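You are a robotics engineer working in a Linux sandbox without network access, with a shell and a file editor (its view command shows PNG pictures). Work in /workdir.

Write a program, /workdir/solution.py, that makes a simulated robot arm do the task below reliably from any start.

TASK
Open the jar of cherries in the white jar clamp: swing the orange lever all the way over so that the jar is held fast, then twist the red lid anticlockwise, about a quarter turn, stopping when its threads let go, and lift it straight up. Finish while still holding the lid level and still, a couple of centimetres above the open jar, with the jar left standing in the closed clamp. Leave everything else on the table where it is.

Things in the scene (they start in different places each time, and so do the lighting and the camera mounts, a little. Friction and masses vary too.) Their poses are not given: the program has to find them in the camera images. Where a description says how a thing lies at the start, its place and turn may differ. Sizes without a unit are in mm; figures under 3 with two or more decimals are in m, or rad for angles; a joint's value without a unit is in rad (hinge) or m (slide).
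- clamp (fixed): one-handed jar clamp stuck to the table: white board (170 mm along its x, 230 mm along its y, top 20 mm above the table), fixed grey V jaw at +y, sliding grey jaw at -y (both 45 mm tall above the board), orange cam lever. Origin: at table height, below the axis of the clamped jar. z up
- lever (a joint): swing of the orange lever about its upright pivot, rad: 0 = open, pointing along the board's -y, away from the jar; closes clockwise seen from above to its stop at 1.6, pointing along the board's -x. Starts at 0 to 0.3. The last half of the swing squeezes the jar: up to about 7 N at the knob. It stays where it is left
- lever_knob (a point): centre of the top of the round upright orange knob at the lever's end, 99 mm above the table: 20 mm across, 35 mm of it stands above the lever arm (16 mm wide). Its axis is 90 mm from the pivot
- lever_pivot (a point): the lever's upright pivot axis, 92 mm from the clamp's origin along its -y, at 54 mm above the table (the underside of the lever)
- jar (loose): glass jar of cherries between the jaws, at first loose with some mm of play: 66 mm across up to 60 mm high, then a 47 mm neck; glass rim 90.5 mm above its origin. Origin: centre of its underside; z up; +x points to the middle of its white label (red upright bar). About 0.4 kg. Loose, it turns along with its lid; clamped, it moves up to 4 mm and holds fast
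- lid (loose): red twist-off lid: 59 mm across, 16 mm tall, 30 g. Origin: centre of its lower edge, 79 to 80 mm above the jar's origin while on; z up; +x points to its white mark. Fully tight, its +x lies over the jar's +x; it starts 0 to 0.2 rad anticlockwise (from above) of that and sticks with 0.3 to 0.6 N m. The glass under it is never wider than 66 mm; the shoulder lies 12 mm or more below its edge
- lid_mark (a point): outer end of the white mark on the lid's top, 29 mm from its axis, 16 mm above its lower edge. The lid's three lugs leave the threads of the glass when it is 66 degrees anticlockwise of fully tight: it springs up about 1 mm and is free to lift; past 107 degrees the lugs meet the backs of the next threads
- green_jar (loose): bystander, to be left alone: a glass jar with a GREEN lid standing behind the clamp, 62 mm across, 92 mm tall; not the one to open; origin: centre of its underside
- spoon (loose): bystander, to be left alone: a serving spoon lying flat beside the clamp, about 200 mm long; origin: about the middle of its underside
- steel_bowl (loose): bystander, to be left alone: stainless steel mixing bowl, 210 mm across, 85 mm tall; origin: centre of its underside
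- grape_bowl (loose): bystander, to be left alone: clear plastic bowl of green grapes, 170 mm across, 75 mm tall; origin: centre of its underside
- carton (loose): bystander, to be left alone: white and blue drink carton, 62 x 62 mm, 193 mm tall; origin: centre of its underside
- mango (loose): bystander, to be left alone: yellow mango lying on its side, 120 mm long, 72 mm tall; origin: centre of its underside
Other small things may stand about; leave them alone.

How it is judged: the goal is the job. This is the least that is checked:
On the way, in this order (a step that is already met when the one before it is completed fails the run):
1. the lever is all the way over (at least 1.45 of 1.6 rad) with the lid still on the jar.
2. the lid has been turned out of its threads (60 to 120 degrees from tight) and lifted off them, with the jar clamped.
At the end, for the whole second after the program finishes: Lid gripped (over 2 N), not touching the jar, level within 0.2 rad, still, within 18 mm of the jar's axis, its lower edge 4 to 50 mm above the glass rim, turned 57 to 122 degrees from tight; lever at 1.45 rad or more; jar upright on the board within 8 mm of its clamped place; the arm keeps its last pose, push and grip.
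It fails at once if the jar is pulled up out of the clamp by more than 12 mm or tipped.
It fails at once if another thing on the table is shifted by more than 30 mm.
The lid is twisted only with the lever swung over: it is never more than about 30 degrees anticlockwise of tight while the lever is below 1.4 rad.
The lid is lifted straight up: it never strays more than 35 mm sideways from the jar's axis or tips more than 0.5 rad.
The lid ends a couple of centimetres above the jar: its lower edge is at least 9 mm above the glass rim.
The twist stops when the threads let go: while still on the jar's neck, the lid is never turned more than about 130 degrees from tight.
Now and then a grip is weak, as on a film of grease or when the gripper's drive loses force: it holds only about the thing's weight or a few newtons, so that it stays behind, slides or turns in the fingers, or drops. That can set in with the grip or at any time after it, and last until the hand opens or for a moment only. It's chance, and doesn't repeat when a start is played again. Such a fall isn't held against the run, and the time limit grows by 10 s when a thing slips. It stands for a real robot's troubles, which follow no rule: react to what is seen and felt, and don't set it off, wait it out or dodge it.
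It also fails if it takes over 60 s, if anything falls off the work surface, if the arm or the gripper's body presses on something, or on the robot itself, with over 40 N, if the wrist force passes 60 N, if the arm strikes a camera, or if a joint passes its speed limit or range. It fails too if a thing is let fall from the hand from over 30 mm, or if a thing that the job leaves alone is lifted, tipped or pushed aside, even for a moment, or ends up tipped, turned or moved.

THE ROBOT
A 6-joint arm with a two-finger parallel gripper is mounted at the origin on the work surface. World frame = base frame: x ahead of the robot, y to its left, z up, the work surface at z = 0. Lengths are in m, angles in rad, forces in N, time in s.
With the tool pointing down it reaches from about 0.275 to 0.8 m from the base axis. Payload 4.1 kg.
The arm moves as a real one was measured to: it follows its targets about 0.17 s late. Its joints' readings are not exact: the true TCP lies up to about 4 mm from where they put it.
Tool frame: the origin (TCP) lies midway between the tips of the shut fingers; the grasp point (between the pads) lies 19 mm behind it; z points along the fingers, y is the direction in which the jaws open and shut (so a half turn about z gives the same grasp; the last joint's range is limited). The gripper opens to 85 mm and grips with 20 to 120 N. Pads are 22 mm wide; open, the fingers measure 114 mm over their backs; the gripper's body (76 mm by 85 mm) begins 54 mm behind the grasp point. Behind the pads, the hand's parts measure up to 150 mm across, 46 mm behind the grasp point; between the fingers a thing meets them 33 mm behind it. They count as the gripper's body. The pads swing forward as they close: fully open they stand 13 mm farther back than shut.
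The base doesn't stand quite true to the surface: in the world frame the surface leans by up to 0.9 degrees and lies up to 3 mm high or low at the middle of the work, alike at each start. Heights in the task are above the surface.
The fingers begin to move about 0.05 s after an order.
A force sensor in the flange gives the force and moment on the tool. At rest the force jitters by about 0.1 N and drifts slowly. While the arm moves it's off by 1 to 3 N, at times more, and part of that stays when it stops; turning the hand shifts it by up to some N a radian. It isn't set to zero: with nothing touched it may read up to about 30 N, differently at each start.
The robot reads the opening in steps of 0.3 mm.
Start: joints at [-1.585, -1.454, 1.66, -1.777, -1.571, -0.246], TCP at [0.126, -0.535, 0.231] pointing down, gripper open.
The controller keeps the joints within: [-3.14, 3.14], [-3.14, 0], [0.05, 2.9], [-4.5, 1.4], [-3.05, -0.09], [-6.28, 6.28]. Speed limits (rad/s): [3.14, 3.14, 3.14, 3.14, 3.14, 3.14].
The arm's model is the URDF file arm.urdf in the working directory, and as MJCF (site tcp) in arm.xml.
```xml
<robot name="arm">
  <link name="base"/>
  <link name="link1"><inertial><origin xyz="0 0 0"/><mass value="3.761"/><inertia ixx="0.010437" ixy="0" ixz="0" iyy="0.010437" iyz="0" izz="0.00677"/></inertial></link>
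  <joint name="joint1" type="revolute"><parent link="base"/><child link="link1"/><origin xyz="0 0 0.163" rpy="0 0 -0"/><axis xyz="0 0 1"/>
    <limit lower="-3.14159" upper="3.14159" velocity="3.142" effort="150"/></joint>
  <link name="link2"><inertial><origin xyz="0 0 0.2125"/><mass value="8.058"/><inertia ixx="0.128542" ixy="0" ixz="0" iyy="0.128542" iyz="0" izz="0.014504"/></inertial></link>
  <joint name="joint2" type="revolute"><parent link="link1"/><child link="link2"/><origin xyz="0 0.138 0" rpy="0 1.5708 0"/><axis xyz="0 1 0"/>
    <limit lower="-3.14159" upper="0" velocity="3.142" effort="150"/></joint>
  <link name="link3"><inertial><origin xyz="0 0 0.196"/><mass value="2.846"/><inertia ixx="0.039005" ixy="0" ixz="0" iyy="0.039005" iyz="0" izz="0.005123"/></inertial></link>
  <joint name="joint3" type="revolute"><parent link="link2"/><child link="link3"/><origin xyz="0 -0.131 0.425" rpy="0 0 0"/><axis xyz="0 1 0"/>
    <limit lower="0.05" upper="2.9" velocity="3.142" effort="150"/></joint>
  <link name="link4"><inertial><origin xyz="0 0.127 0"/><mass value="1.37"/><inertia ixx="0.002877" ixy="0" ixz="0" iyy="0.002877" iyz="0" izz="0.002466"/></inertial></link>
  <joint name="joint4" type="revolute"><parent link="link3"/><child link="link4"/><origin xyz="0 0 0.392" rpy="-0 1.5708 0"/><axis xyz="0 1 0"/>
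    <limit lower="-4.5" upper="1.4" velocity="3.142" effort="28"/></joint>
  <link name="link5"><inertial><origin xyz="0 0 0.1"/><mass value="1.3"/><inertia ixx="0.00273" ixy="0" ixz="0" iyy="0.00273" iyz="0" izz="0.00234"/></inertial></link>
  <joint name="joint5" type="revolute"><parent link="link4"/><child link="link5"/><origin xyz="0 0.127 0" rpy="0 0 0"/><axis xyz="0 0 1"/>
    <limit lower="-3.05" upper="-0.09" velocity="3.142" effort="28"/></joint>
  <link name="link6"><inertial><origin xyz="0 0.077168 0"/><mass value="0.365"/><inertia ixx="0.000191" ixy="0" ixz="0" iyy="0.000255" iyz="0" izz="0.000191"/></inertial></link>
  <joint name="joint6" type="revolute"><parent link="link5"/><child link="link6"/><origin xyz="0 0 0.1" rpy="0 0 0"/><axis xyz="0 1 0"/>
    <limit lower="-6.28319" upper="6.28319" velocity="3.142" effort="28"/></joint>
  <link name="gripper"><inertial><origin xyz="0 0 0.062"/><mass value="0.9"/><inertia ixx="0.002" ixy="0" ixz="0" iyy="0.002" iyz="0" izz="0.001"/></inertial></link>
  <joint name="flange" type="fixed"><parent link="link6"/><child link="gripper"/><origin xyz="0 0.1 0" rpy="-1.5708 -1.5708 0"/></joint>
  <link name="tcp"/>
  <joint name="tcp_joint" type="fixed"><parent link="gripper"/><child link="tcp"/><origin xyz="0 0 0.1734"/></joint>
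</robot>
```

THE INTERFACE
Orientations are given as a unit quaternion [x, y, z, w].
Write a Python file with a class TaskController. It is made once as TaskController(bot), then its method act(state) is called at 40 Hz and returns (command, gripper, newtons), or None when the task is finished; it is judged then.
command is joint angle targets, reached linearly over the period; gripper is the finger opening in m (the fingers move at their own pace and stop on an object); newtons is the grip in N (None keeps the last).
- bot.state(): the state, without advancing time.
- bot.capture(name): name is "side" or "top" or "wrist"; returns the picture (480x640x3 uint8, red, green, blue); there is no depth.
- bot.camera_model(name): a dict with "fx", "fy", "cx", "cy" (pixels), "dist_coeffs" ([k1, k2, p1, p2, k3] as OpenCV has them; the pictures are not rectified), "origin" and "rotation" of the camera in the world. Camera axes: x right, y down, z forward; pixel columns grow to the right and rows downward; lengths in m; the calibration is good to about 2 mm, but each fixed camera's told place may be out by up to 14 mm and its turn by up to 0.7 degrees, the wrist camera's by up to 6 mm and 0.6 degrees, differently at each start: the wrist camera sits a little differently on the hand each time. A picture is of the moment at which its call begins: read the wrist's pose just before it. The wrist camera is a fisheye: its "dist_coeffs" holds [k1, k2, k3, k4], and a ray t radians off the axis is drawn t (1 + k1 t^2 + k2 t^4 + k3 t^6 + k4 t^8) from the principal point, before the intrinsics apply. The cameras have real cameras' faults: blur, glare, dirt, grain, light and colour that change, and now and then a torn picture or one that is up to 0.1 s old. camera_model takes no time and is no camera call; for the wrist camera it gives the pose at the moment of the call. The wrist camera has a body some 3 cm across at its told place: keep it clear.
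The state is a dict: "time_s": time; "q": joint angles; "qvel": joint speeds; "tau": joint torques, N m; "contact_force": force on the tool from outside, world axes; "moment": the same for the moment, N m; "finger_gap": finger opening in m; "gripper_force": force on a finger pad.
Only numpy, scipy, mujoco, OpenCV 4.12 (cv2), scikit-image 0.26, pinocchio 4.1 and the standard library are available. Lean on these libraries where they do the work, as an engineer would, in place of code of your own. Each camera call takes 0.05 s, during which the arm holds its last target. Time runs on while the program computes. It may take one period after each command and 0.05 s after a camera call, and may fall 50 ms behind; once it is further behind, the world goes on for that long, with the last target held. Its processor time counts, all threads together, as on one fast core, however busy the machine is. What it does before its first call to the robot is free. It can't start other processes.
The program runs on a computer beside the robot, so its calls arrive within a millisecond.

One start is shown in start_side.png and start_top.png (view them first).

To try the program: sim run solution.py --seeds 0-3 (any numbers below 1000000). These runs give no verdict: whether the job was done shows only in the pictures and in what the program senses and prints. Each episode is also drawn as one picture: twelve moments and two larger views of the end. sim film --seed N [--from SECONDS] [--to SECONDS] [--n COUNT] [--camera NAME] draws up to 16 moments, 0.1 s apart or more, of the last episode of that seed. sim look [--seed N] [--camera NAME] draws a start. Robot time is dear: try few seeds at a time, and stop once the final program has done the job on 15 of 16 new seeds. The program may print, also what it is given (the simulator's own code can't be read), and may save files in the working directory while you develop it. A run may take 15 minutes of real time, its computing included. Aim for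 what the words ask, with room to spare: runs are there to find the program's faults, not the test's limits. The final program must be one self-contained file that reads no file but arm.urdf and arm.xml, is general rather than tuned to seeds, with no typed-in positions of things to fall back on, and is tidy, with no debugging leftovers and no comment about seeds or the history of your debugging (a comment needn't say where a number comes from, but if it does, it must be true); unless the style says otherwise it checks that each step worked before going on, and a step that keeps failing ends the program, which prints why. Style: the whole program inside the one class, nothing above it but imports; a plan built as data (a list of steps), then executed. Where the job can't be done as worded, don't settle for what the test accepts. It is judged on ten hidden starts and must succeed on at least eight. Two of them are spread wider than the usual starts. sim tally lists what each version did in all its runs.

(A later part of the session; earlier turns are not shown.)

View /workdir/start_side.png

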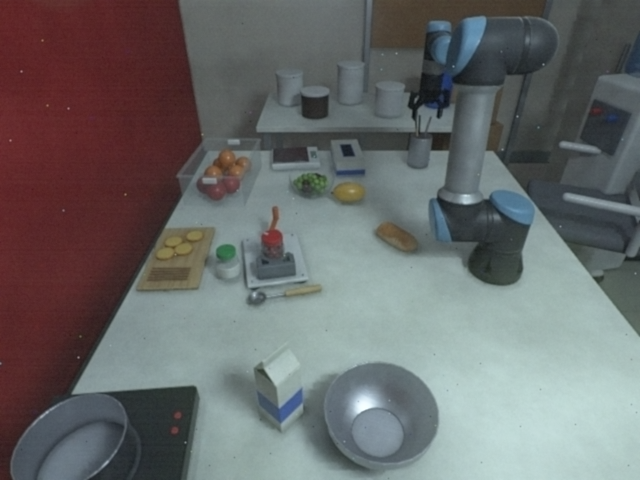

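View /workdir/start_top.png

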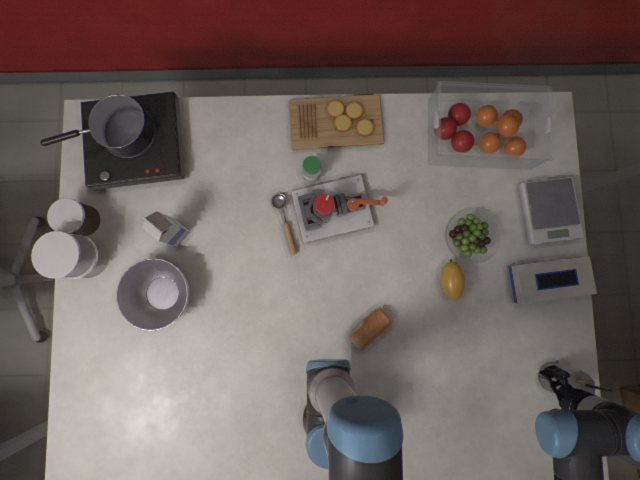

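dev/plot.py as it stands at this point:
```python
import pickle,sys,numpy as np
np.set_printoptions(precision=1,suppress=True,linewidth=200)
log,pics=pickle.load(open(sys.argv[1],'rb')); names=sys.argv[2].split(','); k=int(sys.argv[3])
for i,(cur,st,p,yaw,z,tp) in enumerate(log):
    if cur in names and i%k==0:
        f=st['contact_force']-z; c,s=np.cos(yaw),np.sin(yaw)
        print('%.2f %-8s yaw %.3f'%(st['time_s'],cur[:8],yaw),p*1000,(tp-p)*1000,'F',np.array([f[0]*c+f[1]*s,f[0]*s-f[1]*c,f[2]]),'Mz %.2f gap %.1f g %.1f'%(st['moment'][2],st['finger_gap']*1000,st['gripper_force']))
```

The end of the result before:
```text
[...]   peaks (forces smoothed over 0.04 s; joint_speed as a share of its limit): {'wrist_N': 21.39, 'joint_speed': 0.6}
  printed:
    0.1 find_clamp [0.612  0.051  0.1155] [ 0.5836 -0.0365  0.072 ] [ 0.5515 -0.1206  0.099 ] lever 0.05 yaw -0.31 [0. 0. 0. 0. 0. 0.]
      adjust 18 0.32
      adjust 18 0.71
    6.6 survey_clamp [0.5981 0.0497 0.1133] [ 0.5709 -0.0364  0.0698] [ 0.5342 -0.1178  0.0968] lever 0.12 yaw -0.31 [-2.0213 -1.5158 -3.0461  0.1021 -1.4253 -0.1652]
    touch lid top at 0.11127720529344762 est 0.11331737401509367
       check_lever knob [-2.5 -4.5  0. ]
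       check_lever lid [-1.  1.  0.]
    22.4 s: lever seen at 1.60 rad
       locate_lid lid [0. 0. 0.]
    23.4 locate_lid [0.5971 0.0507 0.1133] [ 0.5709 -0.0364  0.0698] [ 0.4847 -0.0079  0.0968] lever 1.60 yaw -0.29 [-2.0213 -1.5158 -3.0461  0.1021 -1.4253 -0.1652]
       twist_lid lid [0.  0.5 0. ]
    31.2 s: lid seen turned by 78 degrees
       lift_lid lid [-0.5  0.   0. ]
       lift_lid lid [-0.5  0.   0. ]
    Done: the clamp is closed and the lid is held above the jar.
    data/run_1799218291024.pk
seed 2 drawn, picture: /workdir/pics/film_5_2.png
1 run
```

View /workdir/pics/film_5_2.png

```bash
cd /workdir; python3 dev/plot.py data/run_1799218291024.pk swing_lever,grip_lid,twist_lid,lift_lid 4
```

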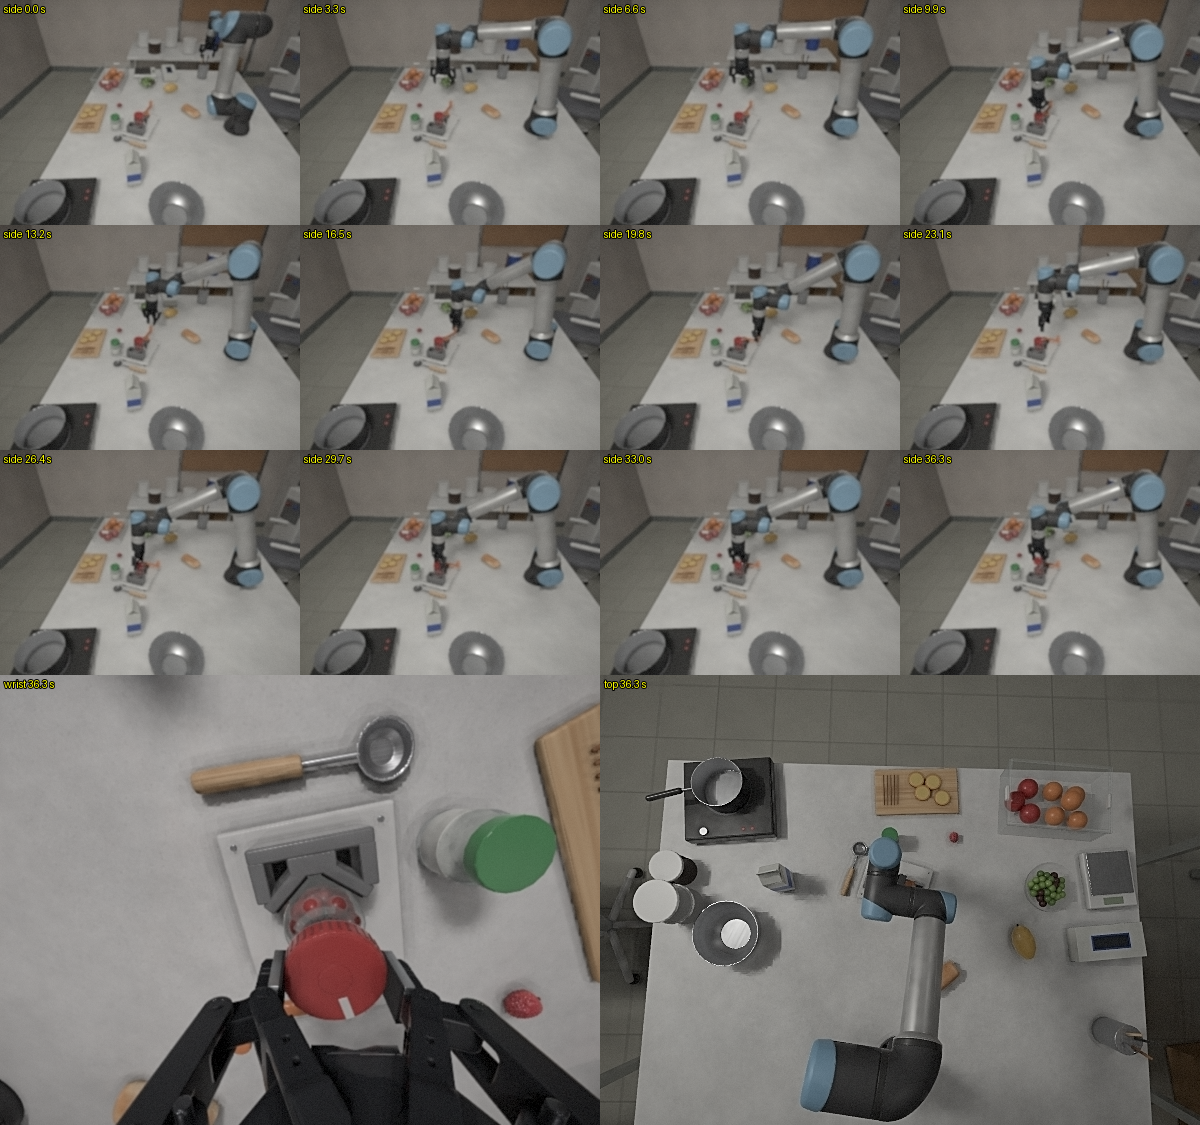

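```text
15.25 swing_le yaw 1.147 [ 533.9 -118.5   72.8] [ 0.1 -0.   0. ] F [ 0.3 -0.2 -0.2] Mz -0.00 gap 33.9 g 0.0
15.35 swing_le yaw 1.143 [ 533.6 -118.3   72.8] [ 0.3 -0.1  0. ] F [ 0.3 -0.5 -0.3] Mz 0.00 gap 33.9 g 0.0
15.45 swing_le yaw 1.134 [ 532.8 -118.    72.8] [ 1.  -0.4 -0. ] F [ 0.2 -0.   0.4] Mz -0.01 gap 33.9 g 0.0
15.55 swing_le yaw 1.117 [ 531.5 -117.3   72.8] [ 1.9 -0.9  0. ] F [ 0.4 -0.2  0.3] Mz -0.01 gap 33.9 g 0.0
15.65 swing_le yaw 1.092 [ 529.4 -116.3   72.8] [ 3.  -1.5 -0. ] F [ 0.5  0.1 -0.2] Mz -0.01 gap 33.9 g 0.0
15.75 swing_le yaw 1.057 [ 526.7 -114.8   72.8] [ 4.3 -2.2 -0. ] F [ 0.3 -0.3 -0.1] Mz -0.00 gap 33.9 g 0.0
15.85 swing_le yaw 1.012 [ 523.2 -112.7   72.8] [ 5.5 -3.2 -0. ] F [0.5 0.1 0.2] Mz -0.01 gap 33.9 g 0.0
15.95 swing_le yaw 0.958 [ 519.1 -110.    72.8] [ 7.  -4.3  0.1] F [ 1.9  3.9 -1.4] Mz 0.01 gap 33.9 g 1.5
16.05 swing_le yaw 0.894 [ 514.6 -106.6   72.8] [ 8.  -5.6  0.1] F [ 1.7  3.4 -1.4] Mz 0.00 gap 33.9 g 1.6
16.15 swing_le yaw 0.822 [ 509.7 -102.4   72.8] [ 8.8 -7.   0.1] F [ 1.3  3.7 -1.6] Mz 0.01 gap 33.9 g 1.6
16.25 swing_le yaw 0.743 [504.7 -97.3  72.8] [ 9.3 -8.5  0.1] F [ 1.6  3.7 -0.8] Mz -0.00 gap 33.9 g 1.6
16.35 swing_le yaw 0.659 [499.8 -91.5  72.8] [  9.4 -10.    0.2] F [2.  4.4 0. ] Mz -0.01 gap 33.9 g 1.7
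16.45 swing_le yaw 0.570 [495.1 -85.   72.8] [  9.1 -11.5   0.2] F [ 0.9  4.1 -0.4] Mz -0.03 gap 33.9 g 1.8
16.55 swing_le yaw 0.478 [491.  -77.9  72.8] [  8.4 -12.8   0.3] F [0.6 4.8 0.5] Mz -0.04 gap 33.9 g 1.8
16.65 swing_le yaw 0.386 [487.5 -70.3  72.8] [  7.4 -13.9   0.3] F [0.3 4.9 1.5] Mz -0.05 gap 33.9 g 1.9
16.75 swing_le yaw 0.294 [484.8 -62.5  72.8] [  6.2 -14.6   0.3] F [-0.9  5.   2.5] Mz -0.07 gap 34.1 g 2.0
16.85 swing_le yaw 0.205 [482.8 -54.8  72.8] [  4.8 -14.9   0.3] F [-0.1  5.2  2.5] Mz -0.07 gap 34.1 g 2.1
16.95 swing_le yaw 0.121 [481.6 -47.3  72.8] [  3.4 -14.7   0.3] F [0.3 5.2 2.9] Mz -0.07 gap 34.1 g 2.1
17.05 swing_le yaw 0.042 [481.  -40.2  72.8] [  2.1 -14.2   0.3] F [0.3 4.7 3.5] Mz -0.07 gap 34.1 g 2.2
17.15 swing_le yaw -0.030 [481.  -33.7  72.8] [  1.  -13.3   0.3] F [-0.   4.8  3.5] Mz -0.06 gap 34.1 g 2.3
17.25 swing_le yaw -0.093 [481.3 -28.   72.8] [  0.1 -12.1   0.4] F [0.6 5.  4.3] Mz -0.06 gap 34.1 g 2.4
17.35 swing_le yaw -0.148 [481.9 -23.2  72.8] [ -0.5 -10.6   0.3] F [0.7 4.3 4.4] Mz -0.05 gap 34.1 g 2.5
17.45 swing_le yaw -0.193 [482.6 -19.2  72.8] [-0.9 -9.1  0.3] F [1.3 4.7 4.3] Mz -0.05 gap 34.1 g 2.5
17.55 swing_le yaw -0.228 [483.2 -16.1  72.8] [-1.  -7.5  0.4] F [1.2 5.1 5.3] Mz -0.05 gap 34.1 g 2.6
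17.65 swing_le yaw -0.253 [483.8 -13.9  72.8] [-0.9 -5.9  0.4] F [1.6 5.3 5.7] Mz -0.04 gap 34.1 g 2.6
17.75 swing_le yaw -0.270 [484.2 -12.4  72.8] [-0.7 -4.3  0.4] F [1.5 5.2 4.6] Mz -0.04 gap 34.1 g 2.6
17.85 swing_le yaw -0.279 [484.4 -11.6  72.8] [-0.4 -3.   0.4] F [1.9 5.3 5.7] Mz -0.04 gap 34.1 g 2.6
17.95 swing_le yaw -0.283 [484.5 -11.3  72.8] [-0.2 -1.9  0.4] F [1.8 5.4 5.5] Mz -0.03 gap 34.1 g 2.6
18.05 swing_le yaw -0.283 [484.5 -11.3  72.8] [ 0.  -1.1  0.4] F [2.3 5.2 5.8] Mz -0.03 gap 34.1 g 2.6
18.15 swing_le yaw -0.291 [484.7 -10.6  72.8] [-0.  -1.5  0.4] F [2.2 5.2 5.5] Mz -0.02 gap 34.1 g 2.6
18.25 swing_le yaw -0.299 [484.9  -9.9  72.8] [-0.1 -1.7  0.4] F [2.2 4.9 6.2] Mz -0.03 gap 34.1 g 2.6
18.35 swing_le yaw -0.307 [485.1  -9.2  72.8] [-0.2 -1.9  0.4] F [2.4 5.1 5.8] Mz -0.03 gap 34.1 g 2.6
18.45 swing_le yaw -0.315 [485.4  -8.5  72.8] [-0.2 -1.9  0.4] F [2.  5.1 5.9] Mz -0.03 gap 34.1 g 2.7
18.55 swing_le yaw -0.323 [485.6  -7.8  72.8] [-0.2 -1.9  0.4] F [1.8 5.  5.2] Mz -0.03 gap 34.1 g 2.7
18.65 swing_le yaw -0.331 [485.8  -7.2  72.8] [-0.2 -1.9  0.4] F [2.2 5.3 5.9] Mz -0.03 gap 34.1 g 2.7
18.75 swing_le yaw -0.339 [486.1  -6.5  72.8] [-0.2 -1.9  0.4] F [2.1 5.3 5.7] Mz -0.03 gap 34.1 g 2.7
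18.85 swing_le yaw -0.347 [486.3  -5.8  72.8] [-0.3 -1.9  0.4] F [2.3 5.  5.9] Mz -0.02 gap 34.1 g 2.7
18.95 swing_le yaw -0.355 [486.5  -5.1  72.8] [-0.3 -1.9  0.4] F [2.  4.9 5.8] Mz -0.03 gap 34.1 g 2.7
19.05 swing_le yaw -0.363 [486.8  -4.5  72.8] [-0.3 -1.9  0.4] F [1.8 5.5 5.8] Mz -0.03 gap 34.1 g 2.7
19.15 swing_le yaw -0.371 [487.1  -3.8  72.8] [-0.3 -1.9  0.4] F [2.  5.3 6.2] Mz -0.03 gap 34.1 g 2.8
19.25 swing_le yaw -0.379 [487.3  -3.1  72.8] [-0.3 -1.8  0.4] F [2.  5.4 6.3] Mz -0.03 gap 34.1 g 2.8
19.35 swing_le yaw -0.387 [487.6  -2.4  72.8] [-0.3 -1.9  0.4] F [2.2 5.6 6.2] Mz -0.03 gap 34.1 g 2.8
19.45 swing_le yaw -0.395 [487.9  -1.8  72.8] [-0.3 -1.9  0.4] F [2.2 5.2 6.1] Mz -0.03 gap 34.1 g 2.8
19.55 swing_le yaw -0.403 [488.1  -1.1  72.8] [-0.3 -1.9  0.4] F [1.8 5.5 6.2] Mz -0.03 gap 34.1 g 2.8
19.65 swing_le yaw -0.411 [488.4  -0.5  72.8] [-0.4 -1.8  0.4] F [2.  5.4 6.3] Mz -0.03 gap 34.1 g 2.8
19.75 swing_le yaw -0.419 [488.7   0.2  72.8] [-0.4 -2.3  0.4] F [ 3.  11.9  6.5] Mz -0.01 gap 34.1 g 6.0
19.85 swing_le yaw -0.425 [488.9   0.6  72.8] [-0.5 -2.5  0.4] F [ 3.6 17.3  6.5] Mz -0.02 gap 34.1 g 8.6
19.95 swing_le yaw -0.386 [487.6  -2.5  72.8] [1.  0.8 0.4] F [ 3.4 20.5  6.5] Mz -0.02 gap 34.1 g 10.5
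20.05 swing_le yaw -0.348 [486.3  -5.7  72.8] [2.  3.5 0.4] F [1.  9.2 6.8] Mz -0.04 gap 34.1 g 4.6
20.15 swing_le yaw -0.347 [486.3  -5.8  73.1] [ 1.   2.2 -0.2] F [ 3.  -0.1 -0.7] Mz -0.00 gap 33.9 g 0.0
20.25 swing_le yaw -0.347 [486.3  -5.8  75.7] [ 0.3  0.8 -2.8] F [ 3.1 -0.5 -0.5] Mz -0.01 gap 33.9 g 0.0
20.35 swing_le yaw -0.347 [486.3  -5.8  82. ] [ 0.   0.3 -8. ] F [ 3.  -0.1 -0.9] Mz -0.01 gap 33.9 g 0.0
20.45 swing_le yaw -0.347 [486.3  -5.8  91.9] [ -0.1   0.1 -14.2] F [ 2.9 -0.3 -0.8] Mz 0.00 gap 33.9 g 0.0
20.55 swing_le yaw -0.347 [486.3  -5.8 104. ] [ -0.    0.  -19.3] F [ 3.  -0.5 -1.2] Mz 0.00 gap 33.9 g 0.0
20.65 swing_le yaw -0.347 [486.3  -5.8 116.4] [  0.   -0.  -21.8] F [ 2.6 -1.1 -0.8] Mz -0.00 gap 33.9 g 0.0
20.75 swing_le yaw -0.347 [486.3  -5.8 127. ] [  0.1  -0.  -20.9] F [ 2.8 -1.  -0.4] Mz -0.00 gap 33.9 g 0.0
20.85 swing_le yaw -0.347 [486.3  -5.8 134.3] [  0.2  -0.1 -16.8] F [ 2.9 -0.2 -0.5] Mz -0.00 gap 33.9 g 0.0
20.95 swing_le yaw -0.347 [486.3  -5.8 137.7] [  0.2  -0.1 -10.7] F [ 3.1 -0.1 -0.3] Mz -0.01 gap 33.9 g 0.0
21.05 swing_le yaw -0.347 [486.3  -5.8 138.3] [ 0.2 -0.1 -4.9] F [ 2.5 -0.9  0. ] Mz -0.01 gap 33.9 g 0.0
23.70 grip_lid yaw -0.292 [559.1  62.1 189.5] [-0.3  0.1  0.5] F [-0.1  0.1  0.3] Mz -0.00 gap 85.1 g 0.0
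23.80 grip_lid yaw -0.292 [561.7  61.4 184.5] [-2.7  0.8  5.3] F [-0.   0.1  0.6] Mz -0.01 gap 85.1 g 0.0
23.90 grip_lid yaw -0.292 [567.5  59.6 173.2] [-7.3  2.2 14.5] F [-0.6 -0.3  1.1] Mz -0.01 gap 85.1 g 0.0
24.00 grip_lid yaw -0.292 [575.8  57.1 157. ] [-12.    3.7  24. ] F [-0.4  0.1  0.6] Mz -0.00 gap 85.1 g 0.0
24.10 grip_lid yaw -0.292 [584.6  54.5 139.8] [-14.6   4.5  29.4] F [ 0.  -0.2  0.3] Mz -0.01 gap 85.1 g 0.0
24.20 grip_lid yaw -0.292 [591.8  52.3 125.7] [-14.1   4.3  28.2] F [0.2 0.2 0.9] Mz -0.01 gap 85.1 g 0.0
24.30 grip_lid yaw -0.292 [596.   51.  117.5] [-10.5   3.2  20.9] F [ 0.2 -0.1 -0.5] Mz -0.02 gap 85.1 g 0.0
24.40 grip_lid yaw -0.292 [597.1  50.7 115.3] [-5.7  1.7 11. ] F [ 0.3  0.1 -0.8] Mz -0.01 gap 85.1 g 0.0
24.50 grip_lid yaw -0.292 [597.1  50.7 115.3] [-2.2  0.6  4. ] F [ 0.4  0.1 -0.4] Mz -0.01 gap 85.1 g 0.0
24.60 grip_lid yaw -0.292 [597.1  50.7 115.3] [-0.8  0.2  1.2] F [ 0.3 -0.3  0.2] Mz -0.00 gap 85.1 g 0.0
24.70 grip_lid yaw -0.292 [597.1  50.7 115.3] [-0.3  0.1  0.4] F [ 0.3 -0.  -0.1] Mz -0.01 gap 85.1 g 0.0
24.80 grip_lid yaw -0.292 [597.1  50.7 115.3] [-0.1  0.   0.1] F [ 0.  -0.1  0.1] Mz -0.01 gap 85.1 g 0.0
24.90 grip_lid yaw -0.292 [597.1  50.7 115.2] [-0.   0.   0.2] F [0.  0.1 0.1] Mz 0.00 gap 85.1 g 0.0
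25.00 grip_lid yaw -0.292 [597.1  50.7 114.3] [ 0. -0.  1.] F [-0.  -0.2  0.2] Mz -0.01 gap 85.1 g 0.0
25.10 grip_lid yaw -0.292 [597.1  50.7 112.4] [ 0.  -0.   2.5] F [ 0.2 -0.2  0.2] Mz -0.01 gap 85.1 g 0.0
25.20 grip_lid yaw -0.292 [597.1  50.7 109.4] [0.  0.  4.4] F [ 0.1 -0.3 -0.4] Mz -0.01 gap 85.1 g 0.0
25.30 grip_lid yaw -0.292 [597.1  50.7 105.5] [ 0. -0.  6.] F [-0.  -0.4 -0.5] Mz -0.01 gap 85.1 g 0.0
25.40 grip_lid yaw -0.292 [597.1  50.7 101.3] [ 0.  -0.   7.2] F [ 0.  -0.3  0. ] Mz -0.01 gap 85.1 g 0.0
25.50 grip_lid yaw -0.292 [597.1  50.7  97.1] [ 0.  -0.   7.7] F [-0.3  0.1  0.4] Mz -0.01 gap 85.1 g 0.0
25.60 grip_lid yaw -0.292 [597.1  50.7  93.4] [ 0.  -0.   7.2] F [0.1 0.3 0.3] Mz -0.01 gap 85.1 g 0.0
25.70 grip_lid yaw -0.292 [597.1  50.7  90.7] [ 0. -0.  6.] F [-0.1  0.   0.1] Mz -0.01 gap 85.1 g 0.0
25.80 grip_lid yaw -0.292 [597.1  50.7  89. ] [-0.   0.   4.3] F [ 0.1 -0.3 -0.1] Mz -0.01 gap 85.1 g 0.0
25.90 grip_lid yaw -0.292 [597.1  50.7  88.4] [-0.   0.   2.4] F [ 0.5  0.1 -0.3] Mz -0.00 gap 85.1 g 0.0
26.00 grip_lid yaw -0.292 [597.1  50.7  88.3] [-0.  0.  1.] F [ 0.4 -0.4  0. ] Mz -0.01 gap 85.1 g 0.0
26.10 grip_lid yaw -0.292 [597.1  50.7  88.3] [-0.   0.   0.3] F [ 0.5 -0.1 -0. ] Mz -0.01 gap 85.1 g 0.0
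26.20 grip_lid yaw -0.292 [597.1  50.7  88.3] [-0.  -0.   0.1] F [0.4 0.1 0. ] Mz 0.00 gap 85.1 g 0.0
26.30 grip_lid yaw -0.292 [597.1  50.7  88.3] [ 0. -0.  0.] F [0.3 0.  0.1] Mz -0.00 gap 85.1 g 0.0
26.40 grip_lid yaw -0.292 [597.1  50.7  88.3] [ 0. -0.  0.] F [-0.1  0.  -0.2] Mz -0.00 gap 85.1 g 0.0
26.50 grip_lid yaw -0.292 [597.1  50.7  88.3] [ 0.  0. -0.] F [-0.  -0.  -0.3] Mz -0.00 gap 76.2 g 0.0
26.60 grip_lid yaw -0.292 [597.1  50.7  88.3] [-0.  0. -0.] F [ 0.   0.1 -0.2] Mz -0.00 gap 62.3 g 0.0
26.70 grip_lid yaw -0.292 [597.1  50.7  88.3] [ 0.1 -0.   0.2] F [-1.1  0.8  2. ] Mz -0.00 gap 58.0 g 24.5
26.80 grip_lid yaw -0.292 [597.1  50.7  88.3] [ 0.1 -0.   0.2] F [-1.1  0.7  2. ] Mz -0.00 gap 58.0 g 24.5
26.90 grip_lid yaw -0.292 [597.1  50.7  88.3] [ 0.1 -0.1  0.2] F [-1.   0.8  2.1] Mz -0.00 gap 58.0 g 24.5
27.00 grip_lid yaw -0.292 [597.1  50.7  88.3] [ 0.1 -0.   0.2] F [-1.   0.9  2. ] Mz 0.00 gap 58.0 g 24.5
27.10 grip_lid yaw -0.292 [597.1  50.7  88.3] [ 0.1 -0.1  0.2] F [-0.9  0.7  2.2] Mz 0.01 gap 58.0 g 24.5
27.20 grip_lid yaw -0.292 [597.1  50.7  88.3] [ 0.1 -0.1  0.2] F [-1.2  1.   2. ] Mz 0.00 gap 58.0 g 24.5
27.30 grip_lid yaw -0.292 [597.1  50.7  88.3] [ 0.1 -0.1  0.3] F [-3.5  1.2  8.9] Mz 0.00 gap 56.4 g 93.5
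27.40 grip_lid yaw -0.292 [597.1  50.7  88.4] [ 0.2 -0.1  0.4] F [-2.8  1.1  6.3] Mz -0.01 gap 56.4 g 93.8
27.50 grip_lid yaw -0.292 [597.1  50.7  88.4] [ 0.2 -0.   0.4] F [-2.5  0.9  5.7] Mz -0.00 gap 56.4 g 93.9
27.60 grip_lid yaw -0.292 [597.1  50.7  88.5] [ 0.1 -0.   0.3] F [-2.4  1.   5.5] Mz -0.01 gap 56.4 g 94.0
27.70 grip_lid yaw -0.292 [597.1  50.7  88.5] [ 0.2 -0.   0.3] F [-2.3  1.1  5.3] Mz -0.00 gap 56.4 g 94.0
27.80 twist_li yaw -0.292 [597.1  50.7  88.5] [ 0.1 -0.1  0.3] F [-2.   0.8  4.9] Mz 0.00 gap 56.4 g 94.1
27.90 twist_li yaw -0.291 [597.1  50.7  88.6] [ 0.1 -0.   0.3] F [-1.9  0.9  4.6] Mz -0.01 gap 56.4 g 94.1
28.00 twist_li yaw -0.286 [597.1  50.7  88.6] [ 0.1 -0.1  0.3] F [-1.7  0.6  4.3] Mz -0.02 gap 56.4 g 94.2
28.10 twist_li yaw -0.275 [597.1  50.7  88.6] [ 0.1 -0.1  0.3] F [-1.6  0.5  4.3] Mz -0.08 gap 56.4 g 94.2
28.20 twist_li yaw -0.257 [597.1  50.7  88.6] [ 0.2 -0.1  0.3] F [-1.   0.2  4. ] Mz -0.09 gap 56.4 g 94.3
28.30 twist_li yaw -0.231 [597.1  50.7  88.6] [ 0.2 -0.1  0.3] F [-0.5  0.1  3.4] Mz -0.09 gap 56.4 g 94.4
28.40 twist_li yaw -0.196 [597.1  50.7  88.6] [ 0.2 -0.   0.3] F [-0.1 -0.6  3.1] Mz -0.12 gap 56.4 g 94.4
28.50 twist_li yaw -0.153 [597.1  50.7  88.6] [ 0.2 -0.   0.3] F [ 0.1 -0.5  2.8] Mz -0.12 gap 56.4 g 94.5
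28.60 twist_li yaw -0.101 [597.1  50.7  88.6] [ 0.3 -0.   0.3] F [-0.2 -0.5  3.5] Mz -0.11 gap 56.4 g 94.5
28.70 twist_li yaw -0.041 [597.1  50.7  88.7] [ 0.3 -0.   0.4] F [ 0.5 -0.1  4. ] Mz -0.10 gap 56.4 g 94.5
28.80 twist_li yaw 0.026 [597.1  50.7  88.7] [ 0.3 -0.   0.4] F [ 0.3 -0.4  4.6] Mz -0.11 gap 56.4 g 94.5
28.90 twist_li yaw 0.099 [597.1  50.7  88.7] [ 0.3 -0.   0.4] F [-0.5 -1.1  4.3] Mz -0.11 gap 56.4 g 94.6
29.00 twist_li yaw 0.177 [597.1  50.7  88.7] [ 0.3 -0.   0.4] F [ 0.2 -0.7  4.6] Mz -0.11 gap 56.4 g 94.6
29.10 twist_li yaw 0.259 [597.1  50.7  88.7] [ 0.4 -0.   0.5] F [ 0.5 -0.4  5. ] Mz -0.10 gap 56.4 g 94.6
29.20 twist_li yaw 0.344 [597.1  50.7  88.8] [ 0.4 -0.   0.5] F [-0.2 -0.8  5.5] Mz -0.10 gap 56.4 g 94.7
29.30 twist_li yaw 0.429 [597.1  50.7  88.8] [ 0.4 -0.   0.5] F [ 0.4 -0.7  4.6] Mz -0.10 gap 56.4 g 94.7
29.40 twist_li yaw 0.514 [597.1  50.7  88.8] [ 0.5 -0.   0.6] F [ 0.7 -1.2  5.6] Mz -0.09 gap 56.4 g 94.7
29.50 twist_li yaw 0.597 [597.1  50.7  88.9] [ 0.5 -0.   0.5] F [ 1.3 -1.1  5.8] Mz -0.09 gap 56.4 g 94.7
29.60 twist_li yaw 0.676 [597.1  50.7  88.9] [0.5 0.  0.5] F [ 0.7 -1.2  5.6] Mz -0.09 gap 56.4 g 94.7
29.70 twist_li yaw 0.751 [597.1  50.7  89. ] [0.5 0.  0.5] F [ 1.4 -1.7  5.6] Mz -0.08 gap 56.4 g 94.7
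29.80 twist_li yaw 0.819 [597.1  50.7  89. ] [0.5 0.  0.6] F [ 0.9 -1.5  5.7] Mz -0.08 gap 56.4 g 94.7
29.90 twist_li yaw 0.881 [597.1  50.7  89. ] [0.5 0.  0.6] F [ 0.8 -2.1  5.3] Mz -0.07 gap 56.4 g 94.7
30.00 twist_li yaw 0.934 [597.1  50.7  89.1] [0.5 0.  0.6] F [ 0.7 -1.8  5.7] Mz -0.07 gap 56.4 g 94.7
30.10 twist_li yaw 0.980 [597.1  50.7  89.1] [0.5 0.1 0.6] F [ 1.1 -1.7  4.8] Mz -0.06 gap 56.4 g 94.7
30.20 twist_li yaw 1.017 [597.1  50.7  89.1] [0.5 0.  0.5] F [ 1.2 -2.1  5.2] Mz -0.05 gap 56.4 g 94.7
30.30 twist_li yaw 1.045 [597.1  50.7  89.2] [0.4 0.1 0.5] F [ 1.4 -2.   4.9] Mz -0.05 gap 56.4 g 94.7
30.40 twist_li yaw 1.065 [597.1  50.7  89.2] [0.4 0.1 0.5] F [ 1.  -2.   4.6] Mz -0.05 gap 56.4 g 94.7
30.50 twist_li yaw 1.077 [597.1  50.7  89.2] [0.4 0.  0.5] F [ 0.7 -2.3  4.4] Mz -0.05 gap 56.4 g 94.7
30.60 twist_li yaw 1.084 [597.1  50.7  89.2] [0.4 0.  0.5] F [ 1.  -2.3  4.4] Mz -0.05 gap 56.4 g 94.7
30.70 twist_li yaw 1.086 [597.1  50.7  89.3] [0.4 0.1 0.5] F [ 0.8 -2.6  4.3] Mz -0.04 gap 56.4 g 94.7
30.80 twist_li yaw 1.086 [597.1  50.7  89.3] [0.4 0.  0.5] F [ 0.7 -2.3  4.3] Mz -0.03 gap 56.4 g 94.7
30.90 twist_li yaw 1.086 [597.1  50.7  89.3] [0.4 0.  0.5] F [ 0.6 -2.1  4.3] Mz -0.05 gap 56.4 g 94.7
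31.00 twist_li yaw 1.086 [597.1  50.7  89.3] [0.3 0.1 0.5] F [ 0.9 -2.1  4.1] Mz -0.05 gap 56.4 g 94.7
31.10 twist_li yaw 1.086 [597.1  50.7  89.3] [0.4 0.1 0.5] F [ 0.9 -2.1  4.1] Mz -0.04 gap 56.4 g 94.7
31.50 lift_lid yaw 1.086 [597.1  50.7  89.3] [0.3 0.1 0.5] F [ 0.7 -2.2  4.1] Mz -0.04 gap 56.4 g 94.7
31.60 lift_lid yaw 1.086 [597.1  50.7  89.3] [0.4 0.  0.5] F [ 0.8 -1.9  4. ] Mz -0.04 gap 56.4 g 94.7
31.70 lift_lid yaw 1.086 [597.1  50.7  89.3] [0.4 0.1 0.5] F [ 0.8 -2.2  4.2] Mz -0.04 gap 56.4 g 94.7
31.80 lift_lid yaw 1.086 [597.1  50.7  89.3] [0.4 0.1 0.5] F [ 0.8 -2.   4. ] Mz -0.05 gap 56.4 g 94.7
31.90 lift_lid yaw 1.086 [597.1  50.7  89.3] [0.4 0.  0.4] F [-0.2  0.1  0.1] Mz -0.04 gap 56.4 g 94.7
32.00 lift_lid yaw 1.086 [597.1  50.7  89.6] [0.4 0.  0.2] F [-0.5 -0.3  0.1] Mz -0.03 gap 56.4 g 94.7
32.10 lift_lid yaw 1.086 [597.1  50.7  90.2] [ 0.3  0.  -0.4] F [-0.4 -0.1 -1.3] Mz -0.03 gap 56.4 g 94.5
32.20 lift_lid yaw 1.086 [597.1  50.7  91.2] [ 0.2  0.  -1.2] F [-0.9 -0.5 -3.6] Mz -0.02 gap 56.4 g 94.9
32.30 lift_lid yaw 1.086 [597.1  50.7  92.4] [-0.  -0.  -1.9] F [-1.  -0.7 -4.9] Mz -0.00 gap 56.4 g 95.2
32.40 lift_lid yaw 1.086 [597.1  50.7  93.6] [-0.   0.  -2.1] F [-1.4 -0.8 -5.1] Mz -0.01 gap 56.4 g 95.2
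32.50 lift_lid yaw 1.086 [597.1  50.7  94.5] [-0. -0. -2.] F [-1.6 -1.2 -4.9] Mz -0.01 gap 56.4 g 95.2
32.60 lift_lid yaw 1.086 [597.1  50.7  95.1] [-0.   0.  -1.4] F [-1.5 -0.9 -4.8] Mz -0.01 gap 56.4 g 95.2
32.70 lift_lid yaw 1.086 [597.1  50.7  95.3] [ 0.   0.  -0.8] F [-1.2 -1.1 -4.8] Mz -0.01 gap 56.4 g 95.2
32.80 lift_lid yaw 1.086 [597.1  50.7  95.3] [-0.  -0.  -0.4] F [-1.2 -1.  -4.7] Mz -0.01 gap 56.4 g 95.2
32.90 lift_lid yaw 1.086 [597.1  50.7  96. ] [ 0.  -0.  -0.9] F [-1.  -0.9 -5.1] Mz -0.01 gap 56.4 g 95.2
33.00 lift_lid yaw 1.086 [597.1  50.7  98.1] [-0.1  0.  -2.6] F [-1.1 -0.7 -5. ] Mz -0.01 gap 56.4 g 95.2
33.10 lift_lid yaw 1.086 [597.1  50.7 101.8] [-0.   0.  -5.1] F [-1.3 -1.3 -5.3] Mz -0.01 gap 56.4 g 95.2
33.20 lift_lid yaw 1.086 [597.1  50.7 106.4] [-0.1  0.  -7.3] F [-1.4 -0.7 -5.4] Mz -0.02 gap 56.4 g 95.2
33.30 lift_lid yaw 1.086 [597.1  50.7 111.4] [-0.   0.  -8.6] F [-1.1 -0.6 -5.3] Mz -0.01 gap 56.4 g 95.2
33.40 lift_lid yaw 1.086 [597.1  50.7 115.8] [-0.  -0.  -8.6] F [-1.2 -0.9 -5.3] Mz -0.01 gap 56.4 g 95.2
33.50 lift_lid yaw 1.086 [597.1  50.7 119.1] [ 0.  -0.  -7.2] F [-1.1 -1.1 -4.5] Mz -0.01 gap 56.4 g 95.2
33.60 lift_lid yaw 1.086 [597.1  50.7 120.8] [ 0.  -0.  -4.9] F [-1.  -0.8 -4.4] Mz -0.01 gap 56.4 g 95.2
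33.70 lift_lid yaw 1.086 [597.1  50.7 121.3] [ 0.1  0.  -2.4] F [-1.3 -1.  -4.6] Mz -0.01 gap 56.4 g 95.2
33.80 lift_lid yaw 1.086 [597.1  50.7 121.3] [ 0.  -0.  -0.9] F [-1.  -0.6 -4.6] Mz -0.01 gap 56.4 g 95.2
33.90 lift_lid yaw 1.086 [597.1  50.7 121.3] [-0.   0.  -0.3] F [-1.3 -0.8 -4.9] Mz -0.01 gap 56.4 g 95.2
34.00 lift_lid yaw 1.086 [597.1  50.7 121.3] [-0.   0.  -0.1] F [-1.4 -0.7 -5.2] Mz -0.01 gap 56.4 g 95.2
34.10 lift_lid yaw 1.086 [597.1  50.7 121.3] [-0.  0. -0.] F [-1.2 -0.5 -5.1] Mz -0.01 gap 56.4 g 95.2
34.35 lift_lid yaw 1.086 [597.1  50.7 121.3] [-0. -0. -0.] F [-0. -0. -0.] Mz -0.01 gap 56.4 g 95.2
34.45 lift_lid yaw 1.086 [597.1  50.7 121.3] [-0.   0.  -0.1] F [ 0.1  0.  -0.2] Mz -0.01 gap 56.4 g 95.2
34.55 lift_lid yaw 1.086 [597.1  50.7 121.3] [-0.  0. -0.] F [ 0.1 -0.  -0.1] Mz -0.01 gap 56.4 g 95.2
34.65 lift_lid yaw 1.086 [597.1  50.7 121.3] [-0.  0. -0.] F [-0.   0.1 -0.1] Mz -0.01 gap 56.4 g 95.2
```

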